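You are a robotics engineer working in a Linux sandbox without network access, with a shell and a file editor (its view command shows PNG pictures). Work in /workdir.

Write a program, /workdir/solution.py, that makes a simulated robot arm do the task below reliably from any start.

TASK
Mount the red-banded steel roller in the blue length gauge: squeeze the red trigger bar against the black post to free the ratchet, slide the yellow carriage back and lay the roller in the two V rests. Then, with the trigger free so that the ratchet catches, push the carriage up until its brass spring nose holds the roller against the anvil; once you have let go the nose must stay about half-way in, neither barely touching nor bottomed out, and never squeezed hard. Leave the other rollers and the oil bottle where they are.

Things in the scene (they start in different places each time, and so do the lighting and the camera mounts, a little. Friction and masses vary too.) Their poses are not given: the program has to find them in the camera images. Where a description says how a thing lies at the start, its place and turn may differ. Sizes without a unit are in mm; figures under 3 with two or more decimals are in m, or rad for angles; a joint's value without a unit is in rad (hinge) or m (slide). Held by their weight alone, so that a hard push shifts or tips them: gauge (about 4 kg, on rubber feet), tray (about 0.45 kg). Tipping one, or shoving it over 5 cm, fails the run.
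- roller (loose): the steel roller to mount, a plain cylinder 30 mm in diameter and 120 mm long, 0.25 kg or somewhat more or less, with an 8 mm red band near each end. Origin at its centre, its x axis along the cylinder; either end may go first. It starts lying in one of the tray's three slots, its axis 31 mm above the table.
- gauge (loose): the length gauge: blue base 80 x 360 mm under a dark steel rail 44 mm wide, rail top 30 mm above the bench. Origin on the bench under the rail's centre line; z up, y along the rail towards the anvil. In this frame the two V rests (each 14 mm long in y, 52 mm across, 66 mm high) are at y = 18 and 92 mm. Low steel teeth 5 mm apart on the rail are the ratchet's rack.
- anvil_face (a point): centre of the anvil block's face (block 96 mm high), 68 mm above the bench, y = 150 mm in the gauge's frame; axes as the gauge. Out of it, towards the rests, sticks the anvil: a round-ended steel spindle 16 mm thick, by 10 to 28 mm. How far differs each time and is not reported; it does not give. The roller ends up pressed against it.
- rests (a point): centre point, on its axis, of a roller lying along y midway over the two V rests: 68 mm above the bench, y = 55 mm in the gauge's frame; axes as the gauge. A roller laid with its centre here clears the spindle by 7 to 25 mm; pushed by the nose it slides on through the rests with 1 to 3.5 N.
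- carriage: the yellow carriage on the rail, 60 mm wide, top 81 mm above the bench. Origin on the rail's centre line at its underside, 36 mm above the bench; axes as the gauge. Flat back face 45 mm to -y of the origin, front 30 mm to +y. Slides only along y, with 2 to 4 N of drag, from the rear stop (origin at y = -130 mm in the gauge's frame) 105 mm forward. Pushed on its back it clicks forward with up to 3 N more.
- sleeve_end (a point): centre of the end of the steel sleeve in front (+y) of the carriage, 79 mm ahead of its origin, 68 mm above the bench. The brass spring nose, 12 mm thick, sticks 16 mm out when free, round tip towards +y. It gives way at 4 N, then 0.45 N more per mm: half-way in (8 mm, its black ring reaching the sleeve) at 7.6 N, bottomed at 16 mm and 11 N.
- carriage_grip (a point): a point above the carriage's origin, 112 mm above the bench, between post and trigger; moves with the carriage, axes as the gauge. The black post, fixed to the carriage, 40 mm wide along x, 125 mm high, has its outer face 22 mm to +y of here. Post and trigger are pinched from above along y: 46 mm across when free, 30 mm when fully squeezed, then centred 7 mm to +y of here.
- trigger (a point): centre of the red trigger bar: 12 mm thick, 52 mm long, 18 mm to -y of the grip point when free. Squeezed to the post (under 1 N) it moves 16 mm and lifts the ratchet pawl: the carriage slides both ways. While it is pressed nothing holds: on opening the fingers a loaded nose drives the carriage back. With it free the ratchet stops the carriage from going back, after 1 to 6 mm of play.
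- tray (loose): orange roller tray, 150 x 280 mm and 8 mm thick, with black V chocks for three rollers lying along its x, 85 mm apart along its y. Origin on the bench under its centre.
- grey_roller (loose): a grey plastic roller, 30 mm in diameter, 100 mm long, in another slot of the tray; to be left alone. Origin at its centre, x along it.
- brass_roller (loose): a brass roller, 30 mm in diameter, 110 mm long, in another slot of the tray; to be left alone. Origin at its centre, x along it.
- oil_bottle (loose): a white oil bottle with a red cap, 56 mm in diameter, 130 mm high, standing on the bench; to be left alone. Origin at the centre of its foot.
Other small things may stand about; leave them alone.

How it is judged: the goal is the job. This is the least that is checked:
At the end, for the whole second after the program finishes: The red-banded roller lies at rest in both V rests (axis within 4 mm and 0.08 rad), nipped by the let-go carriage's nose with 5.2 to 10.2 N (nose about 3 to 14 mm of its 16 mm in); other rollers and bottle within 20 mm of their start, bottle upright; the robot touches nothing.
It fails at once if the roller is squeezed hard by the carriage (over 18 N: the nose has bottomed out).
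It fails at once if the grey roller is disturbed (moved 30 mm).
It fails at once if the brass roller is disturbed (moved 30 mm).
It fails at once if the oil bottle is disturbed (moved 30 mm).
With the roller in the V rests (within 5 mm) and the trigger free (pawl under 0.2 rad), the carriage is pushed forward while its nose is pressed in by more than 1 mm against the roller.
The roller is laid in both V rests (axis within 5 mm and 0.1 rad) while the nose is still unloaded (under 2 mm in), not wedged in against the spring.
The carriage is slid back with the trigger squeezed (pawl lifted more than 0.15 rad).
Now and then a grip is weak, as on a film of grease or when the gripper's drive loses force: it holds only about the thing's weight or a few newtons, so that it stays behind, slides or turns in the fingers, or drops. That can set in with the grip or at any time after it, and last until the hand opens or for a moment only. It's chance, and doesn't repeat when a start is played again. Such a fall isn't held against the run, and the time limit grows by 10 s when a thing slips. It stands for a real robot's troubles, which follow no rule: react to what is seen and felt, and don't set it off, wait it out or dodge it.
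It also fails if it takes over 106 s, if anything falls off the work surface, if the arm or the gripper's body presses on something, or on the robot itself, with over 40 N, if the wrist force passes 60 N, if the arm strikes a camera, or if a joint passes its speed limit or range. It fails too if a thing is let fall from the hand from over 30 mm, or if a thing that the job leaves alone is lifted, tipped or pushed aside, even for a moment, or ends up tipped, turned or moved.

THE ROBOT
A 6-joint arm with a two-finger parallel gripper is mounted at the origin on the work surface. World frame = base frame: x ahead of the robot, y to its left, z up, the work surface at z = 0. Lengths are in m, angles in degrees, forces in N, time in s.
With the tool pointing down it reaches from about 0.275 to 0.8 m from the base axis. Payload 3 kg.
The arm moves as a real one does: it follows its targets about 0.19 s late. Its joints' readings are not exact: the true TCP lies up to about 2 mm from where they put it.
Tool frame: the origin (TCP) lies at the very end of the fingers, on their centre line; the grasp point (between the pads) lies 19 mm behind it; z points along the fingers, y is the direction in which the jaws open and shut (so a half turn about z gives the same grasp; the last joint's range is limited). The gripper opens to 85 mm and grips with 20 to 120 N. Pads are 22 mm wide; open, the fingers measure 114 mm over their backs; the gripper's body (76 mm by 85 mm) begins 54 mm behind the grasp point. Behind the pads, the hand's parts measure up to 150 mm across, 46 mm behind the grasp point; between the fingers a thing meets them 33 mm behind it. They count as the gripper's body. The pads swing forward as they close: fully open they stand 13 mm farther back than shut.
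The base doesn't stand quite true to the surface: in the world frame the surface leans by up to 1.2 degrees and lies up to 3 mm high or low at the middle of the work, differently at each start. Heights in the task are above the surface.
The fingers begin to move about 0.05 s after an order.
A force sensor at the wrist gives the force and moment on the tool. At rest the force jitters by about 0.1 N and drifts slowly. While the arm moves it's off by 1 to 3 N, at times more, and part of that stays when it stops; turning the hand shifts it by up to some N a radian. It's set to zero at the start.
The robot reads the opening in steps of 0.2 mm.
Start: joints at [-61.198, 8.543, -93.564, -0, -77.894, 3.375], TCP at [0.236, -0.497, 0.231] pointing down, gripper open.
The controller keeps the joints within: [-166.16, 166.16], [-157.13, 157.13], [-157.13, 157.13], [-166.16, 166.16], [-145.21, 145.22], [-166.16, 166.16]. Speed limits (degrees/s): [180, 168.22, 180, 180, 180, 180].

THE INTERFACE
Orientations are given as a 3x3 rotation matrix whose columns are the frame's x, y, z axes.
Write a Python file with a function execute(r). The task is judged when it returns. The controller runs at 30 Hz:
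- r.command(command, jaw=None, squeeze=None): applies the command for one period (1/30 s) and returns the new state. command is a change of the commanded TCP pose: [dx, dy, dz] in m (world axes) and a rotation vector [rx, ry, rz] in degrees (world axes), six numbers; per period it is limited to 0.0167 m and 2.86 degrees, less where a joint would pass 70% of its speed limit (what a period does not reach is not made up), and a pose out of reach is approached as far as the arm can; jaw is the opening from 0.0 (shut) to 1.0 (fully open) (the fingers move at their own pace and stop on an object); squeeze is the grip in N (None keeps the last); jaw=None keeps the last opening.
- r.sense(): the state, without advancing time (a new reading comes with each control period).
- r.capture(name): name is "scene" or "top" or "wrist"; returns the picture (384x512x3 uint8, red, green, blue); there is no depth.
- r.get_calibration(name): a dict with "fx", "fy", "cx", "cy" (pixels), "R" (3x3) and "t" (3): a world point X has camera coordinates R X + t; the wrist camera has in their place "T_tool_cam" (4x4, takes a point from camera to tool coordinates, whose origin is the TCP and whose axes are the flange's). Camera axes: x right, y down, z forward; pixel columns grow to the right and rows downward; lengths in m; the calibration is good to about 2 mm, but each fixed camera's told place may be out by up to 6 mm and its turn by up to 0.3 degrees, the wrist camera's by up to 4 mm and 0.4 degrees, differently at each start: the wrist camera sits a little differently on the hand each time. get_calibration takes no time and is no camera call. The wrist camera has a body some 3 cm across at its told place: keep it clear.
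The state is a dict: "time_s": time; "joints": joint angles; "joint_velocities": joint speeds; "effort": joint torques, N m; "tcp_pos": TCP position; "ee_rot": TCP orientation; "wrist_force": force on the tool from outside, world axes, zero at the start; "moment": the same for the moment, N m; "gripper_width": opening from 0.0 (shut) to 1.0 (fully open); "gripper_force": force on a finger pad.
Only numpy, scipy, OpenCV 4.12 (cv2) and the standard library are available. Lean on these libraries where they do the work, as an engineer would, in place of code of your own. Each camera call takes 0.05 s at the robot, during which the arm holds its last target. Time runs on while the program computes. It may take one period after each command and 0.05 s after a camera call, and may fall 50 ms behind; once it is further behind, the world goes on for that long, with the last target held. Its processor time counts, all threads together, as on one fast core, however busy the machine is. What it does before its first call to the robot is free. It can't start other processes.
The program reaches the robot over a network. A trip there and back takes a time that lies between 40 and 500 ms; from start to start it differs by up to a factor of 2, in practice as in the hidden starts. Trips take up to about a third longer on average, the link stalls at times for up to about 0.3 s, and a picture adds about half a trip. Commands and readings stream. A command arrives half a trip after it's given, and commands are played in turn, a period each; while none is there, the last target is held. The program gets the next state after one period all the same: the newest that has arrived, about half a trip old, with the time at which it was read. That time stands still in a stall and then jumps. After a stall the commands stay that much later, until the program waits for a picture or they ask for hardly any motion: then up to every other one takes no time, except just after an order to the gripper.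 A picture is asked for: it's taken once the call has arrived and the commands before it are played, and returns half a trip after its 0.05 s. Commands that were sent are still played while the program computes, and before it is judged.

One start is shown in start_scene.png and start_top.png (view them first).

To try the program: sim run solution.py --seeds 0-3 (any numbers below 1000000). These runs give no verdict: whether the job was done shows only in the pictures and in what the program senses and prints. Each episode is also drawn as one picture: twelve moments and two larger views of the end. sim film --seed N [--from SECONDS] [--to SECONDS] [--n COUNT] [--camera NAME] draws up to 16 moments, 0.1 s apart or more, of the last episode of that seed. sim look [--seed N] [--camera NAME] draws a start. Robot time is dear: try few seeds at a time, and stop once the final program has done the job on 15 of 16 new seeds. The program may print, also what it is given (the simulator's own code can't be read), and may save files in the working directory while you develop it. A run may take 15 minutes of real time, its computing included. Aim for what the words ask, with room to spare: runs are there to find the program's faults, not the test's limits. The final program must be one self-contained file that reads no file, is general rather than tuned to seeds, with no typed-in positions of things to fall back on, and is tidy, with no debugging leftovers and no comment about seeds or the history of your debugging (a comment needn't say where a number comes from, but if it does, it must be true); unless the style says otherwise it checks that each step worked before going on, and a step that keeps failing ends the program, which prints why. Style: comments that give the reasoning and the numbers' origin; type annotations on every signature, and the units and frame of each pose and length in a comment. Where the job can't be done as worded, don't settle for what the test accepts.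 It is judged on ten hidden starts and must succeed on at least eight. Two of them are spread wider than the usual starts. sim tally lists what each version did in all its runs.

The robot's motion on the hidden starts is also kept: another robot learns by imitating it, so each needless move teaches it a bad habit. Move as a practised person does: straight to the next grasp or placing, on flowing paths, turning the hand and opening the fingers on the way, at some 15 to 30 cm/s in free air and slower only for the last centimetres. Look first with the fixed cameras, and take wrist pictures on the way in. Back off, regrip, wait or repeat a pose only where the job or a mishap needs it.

View /workdir/start_scene.png

View /workdir/start_top.png

```bash
cd /workdir; ls -la; sim --help; sim run --help; sim look --help; sim film --help; nproc; python3 -V
```

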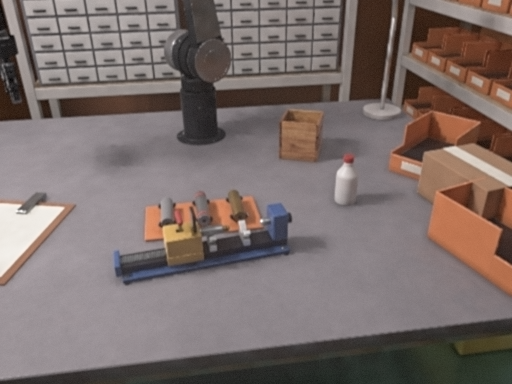

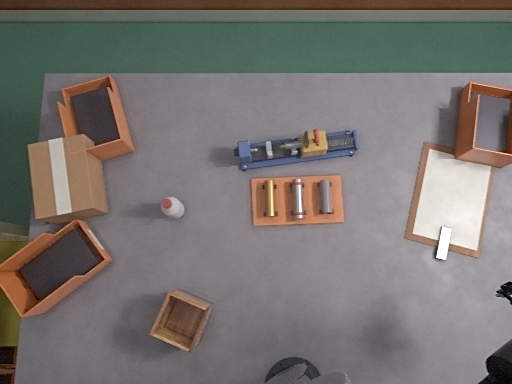

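```text
total 504
drwxr-xr-x  3 agent agent   4096 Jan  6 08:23 .
drwxr-xr-x 23 root  root    4096 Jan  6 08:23 ..
drwxr-xr-x  2 agent agent   4096 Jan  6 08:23 pics
-rw-r--r--  1 agent agent 255656 Jan  1  1970 start_scene.png
-rw-r--r--  1 agent agent 242045 Jan  1  1970 start_top.png
usage: sim [-h] {run,look,film,tally} ...

positional arguments:
  {run,look,film,tally}

options:
  -h, --help            show this help message and exit
usage: sim run [-h] [--seeds SEEDS] [--film] program

positional arguments:
  program

options:
  -h, --help     show this help message and exit
  --seeds SEEDS
  --film
usage: sim look [-h] [--seed SEED] [--camera CAMERA]

options:
  -h, --help       show this help message and exit
  --seed SEED
  --camera CAMERA
usage: sim film [-h] [--seed SEED] [--from START] [--to STOP] [--n N]
                [--camera CAMERA]

options:
  -h, --help       show this help message and exit
  --seed SEED
  --from START
  --to STOP
  --n N
  --camera CAMERA
4
Python 3.13.15
```

```bash
cd /workdir; for s in 0 1 2 3 4 5 6 7; do sim look --seed $s --camera top; done; sim look --seed 0 --camera wrist; sim look --seed 0;  ls pics; python3 -c "import matplotlib, PIL"
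```

```text
picture: /workdir/pics/look_1.png
picture: /workdir/pics/look_2.png
picture: /workdir/pics/look_3.png
picture: /workdir/pics/look_4.png
picture: /workdir/pics/look_5.png
picture: /workdir/pics/look_6.png
picture: /workdir/pics/look_7.png
picture: /workdir/pics/look_8.png
picture: /workdir/pics/look_9.png
picture: /workdir/pics/look_10.png
look_1.png
look_10.png
look_2.png
look_3.png
look_4.png
look_5.png
look_6.png
look_7.png
look_8.png
look_9.png
Traceback (most recent call last):
  File "<string>", line 1, in <module>
    import matplotlib, PIL
ModuleNotFoundError: No module named 'matplotlib'
```

```bash
cd /workdir; python3 -c "
import cv2,numpy as np
im=[cv2.imread(f'pics/look_{i}.png') for i in range(1,11)]
print([i.shape for i in im])
im=[cv2.resize(i,(512,384)) for i in im]+[np.zeros((384,512,3),np.uint8)]*2
cv2.imwrite('m.png',np.vstack([np.hstack(im[i:i+3]) for i in range(0,12,3)]))"
```

View /workdir/m.png

```text
[(384, 512, 3), (384, 512, 3), (384, 512, 3), (384, 512, 3), (384, 512, 3), (384, 512, 3), (384, 512, 3), (384, 512, 3), (384, 512, 3), (384, 512, 3)]
```

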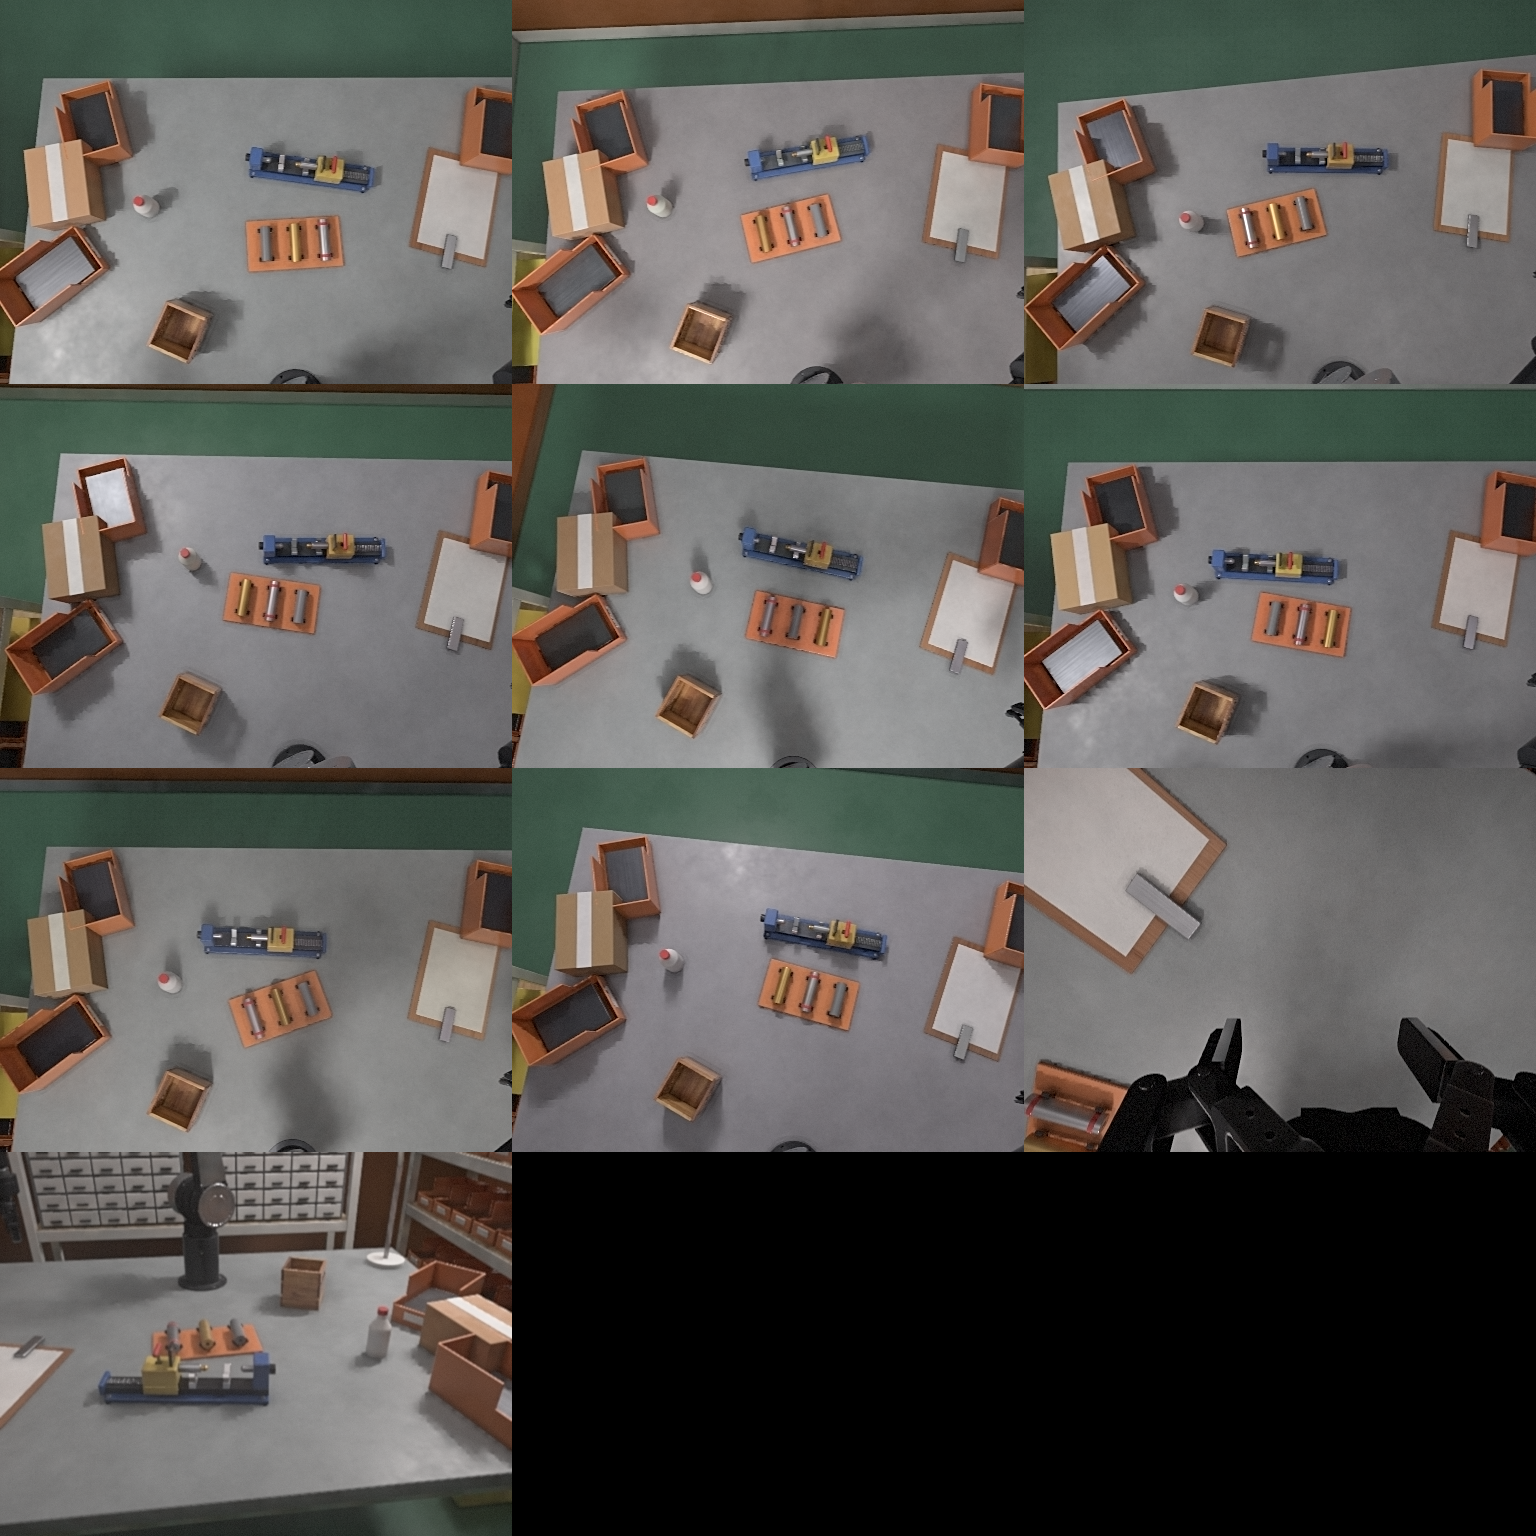

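```bash
cd /workdir; mkdir -p d; cat > probe0.py <<'E'
import numpy as np, cv2, pickle
def execute(r):
    np.set_printoptions(precision=4,suppress=True)
    s=r.sense(); print(s)
    D={}
    for n in ['top','scene','wrist']:
        c=r.get_calibration(n); print(n,c)
        D[n]=(r.capture(n),c); print(r.sense()['time_s'])
    pickle.dump(D,open('d/p0.pkl','wb'))
    for i in range(5): print(r.command([0]*6)['time_s'])
E
sim run probe0.py --seeds 0; ls d
```

```text
seed 0: ran (2.4 s)
  peaks (forces smoothed over 0.04 s; joint_speed as a share of its limit): {'wrist_N': 0.02, 'joint_speed': 0.0}
  printed:
    {'time_s': 0.0, 'joints': array([-61.1975,   8.5713, -93.5948,   0.0048, -77.8939,   3.374 ]), 'joint_velocities': array([ 0.0364, -0.0313, -0.08  , -0.0237, -0.0518,  0.0028]), 'effort': array([ -0.1622, -34.1536,  25.4496,  -0.7129,   0.0305,   0.0043]), 'tcp_pos': array([ 0.2361, -0.4965,  0.2308]), 'ee_rot': array([[ 0.4294, -0.9031, -0.0004],
           [-0.9031, -0.4294,  0.001 ],
           [-0.0011, -0.    , -1.    ]]), 'wrist_force': array([0., 0., 0.]), 'moment': array([-0.0001, -0.001 ,  0.0006]), 'gripper_force': 0.0, 'gripper_width': 0.9988992974238876}
    top {'fx': 403.63318458719726, 'fy': 403.63318458719726, 'cx': 261.84394435069606, 'cy': 193.5111539381621, 'R': array([[-0.0073, -0.9999, -0.0094],
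           [-0.9803,  0.009 , -0.1971],
           [ 0.1971,  0.0078, -0.9803]]), 't': array([0.0952, 0.581 , 1.1211])}
    0.2083
    scene {'fx': 468.60750630618844, 'fy': 468.60750630618844, 'cx': 253.39664433817035, 'cy': 186.12094606712, 'R': array([[ 0.1325,  0.991 ,  0.017 ],
           [ 0.4812, -0.0493, -0.8752],
           [-0.8665,  0.1241, -0.4834]]), 't': array([-0.1811, -0.1863,  1.6342])}
    0.4917
    wrist {'fx': 271.1347027590929, 'fy': 271.1347027590929, 'cx': 255.49640711470994, 'cy': 193.88205167575032, 'T_tool_cam': array([[-0.0005, -0.9499, -0.3125,  0.0797],
           [ 1.    , -0.0007,  0.0005, -0.02  ],
           [-0.0007, -0.3125,  0.9499, -0.1439],
           [ 0.    ,  0.    ,  0.    ,  1.    ]])}
    0.775
    0.8083
    0.8417
    0.875
    0.9083
    0.9417
seed 0 drawn, picture: /workdir/pics/film_1_0.png
1 run
p0.pkl
```

```bash
cd /workdir; cat > probe1.py <<'E'
import numpy as np, cv2, pickle, time
from scipy.spatial.transform import Rotation as Ro
def down(yaw):
    c,s=np.cos(yaw),np.sin(yaw); return np.array([[c,s,0],[s,-c,0],[0,0,-1.]])
def bp(c,uv,z):
    R,t=np.array(c['R']),np.array(c['t']); o=-R.T@t
    d=np.c_[(uv[:,0]-c['cx'])/c['fx'],(uv[:,1]-c['cy'])/c['fy'],np.ones(len(uv))]@R
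    return o+d*((z-o[2])/d[:,2])[:,None]
def execute(r):
    np.set_printoptions(precision=4,suppress=True)
    s=r.sense(); P=[s['tcp_pos'].copy(),s['ee_rot'].copy()]; D=[]; log=[]
    def cap(n,tag):
        a=r.sense(); im=r.capture(n); b=r.sense(); D.append(dict(n=n,tag=tag,im=im,c=r.get_calibration(n),s=b,s0=a,cmd=(P[0].copy(),P[1].copy()))); return im
    def move(p,R,T,jaw=None,settle=15):
        n=int(T*30); p0,R0=P; rv=Ro.from_matrix(R@R0.T).as_rotvec(degrees=True); l=0
        for i in range(1,n+1):
            u=i/n; u=u**3*(10-15*u+6*u*u); st=r.command(list((p-p0)*(u-l))+list(rv*(u-l)),jaw); l=u; log.append((p0+(p-p0)*u,st))
        P[:]=[p,R]
        for i in range(settle): st=r.command([0]*6); log.append((p,st))
    im=cap('top','top'); cap('scene','scene'); cap('wrist','w0')
    c=r.get_calibration('top'); print(r.get_calibration('wrist'))
    h=cv2.cvtColor(im,cv2.COLOR_RGB2HSV)
    m=cv2.inRange(h,(100,90,40),(125,255,255)); uv=np.argwhere(m)[:,::-1]; X=bp(c,uv,.02)[:,:2]
    X=X[np.linalg.norm(X-np.median(X,0),axis=1)<.35]
    (cx,cy),(w,hh),a=cv2.minAreaRect((X*1000).astype(np.float32))
    a=np.radians(a if w<hh else a+90); a=(a+np.pi/2)%np.pi-np.pi/2
    g=np.array([cx,cy,0])/1000; ex=np.array([np.cos(a),np.sin(a),0]); ey=np.array([-ex[1],ex[0],0]); ez=np.array([0,0,1.])
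    print(g,np.degrees(a),w,hh)
    move(g-.04*ey+.19*ez,down(a),3,settle=0); cap('wrist','a0'); move(P[0],P[1],.3); cap('wrist','a')
    move(g-.04*ey+.145*ez,down(a),.8); cap('wrist','b')
    move(g+.07*ey+.14*ez,down(a),1.); cap('wrist','c')
    move(g+.07*ey+.14*ez,down(a),.1,jaw=.5); cap('wrist','c2')
    move(g+.07*ey+.14*ez,down(a),.1,jaw=0.); cap('wrist','c3')
    move(g+.06*ey+.15*ez,down(a+np.pi/2),2.,jaw=1.); cap('wrist','d'); cap('scene','sd')
    move(g-.12*ey+.15*ez,down(a+np.pi/4),1.6,jaw=0); cap('wrist','e')
    move(g-.18*ex+.15*ez,down(a),1.6,jaw=1); cap('wrist','f')
    pickle.dump((D,log,g,a),open('d/p1_%d.pkl'%int(abs(cx*10)),'wb'))
E
sim run probe1.py --seeds 0-1; ls d
```

```text
seed 0: ran (19.49 s)
  peaks (forces smoothed over 0.04 s; joint_speed as a share of its limit): {'wrist_N': 0.71, 'joint_speed': 0.45}
  printed:
    {'fx': 271.1347027590929, 'fy': 271.1347027590929, 'cx': 255.49640711470994, 'cy': 193.88205167575032, 'T_tool_cam': array([[-0.0005, -0.9499, -0.3125,  0.0797],
           [ 1.    , -0.0007,  0.0005, -0.02  ],
           [-0.0007, -0.3125,  0.9499, -0.1439],
           [ 0.    ,  0.    ,  0.    ,  1.    ]])}
    [ 0.6638 -0.0558  0.    ] -8.064689636230472 382.52764892578125 94.48091125488281
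seed 1: ran (19.57 s, 0.05 s of it while the program computed)
  peaks (forces smoothed over 0.04 s; joint_speed as a share of its limit): {'wrist_N': 0.75, 'joint_speed': 0.45}
  printed:
    {'fx': 271.1347027590929, 'fy': 271.1347027590929, 'cx': 255.49640711470994, 'cy': 193.88205167575032, 'T_tool_cam': array([[-0.0005, -0.9499, -0.3125,  0.0797],
           [ 1.    , -0.0007,  0.0005, -0.02  ],
           [-0.0007, -0.3125,  0.9499, -0.1439],
           [ 0.    ,  0.    ,  0.    ,  1.    ]])}
    [ 0.7032 -0.0034  0.    ] 8.35400104522705 89.15006256103516 374.7727355957031
seed 0 drawn, picture: /workdir/pics/film_3_0.png
seed 1 drawn, picture: /workdir/pics/film_3_1.png
2 run
p0.pkl
p1_6637.pkl
p1_7031.pkl
```

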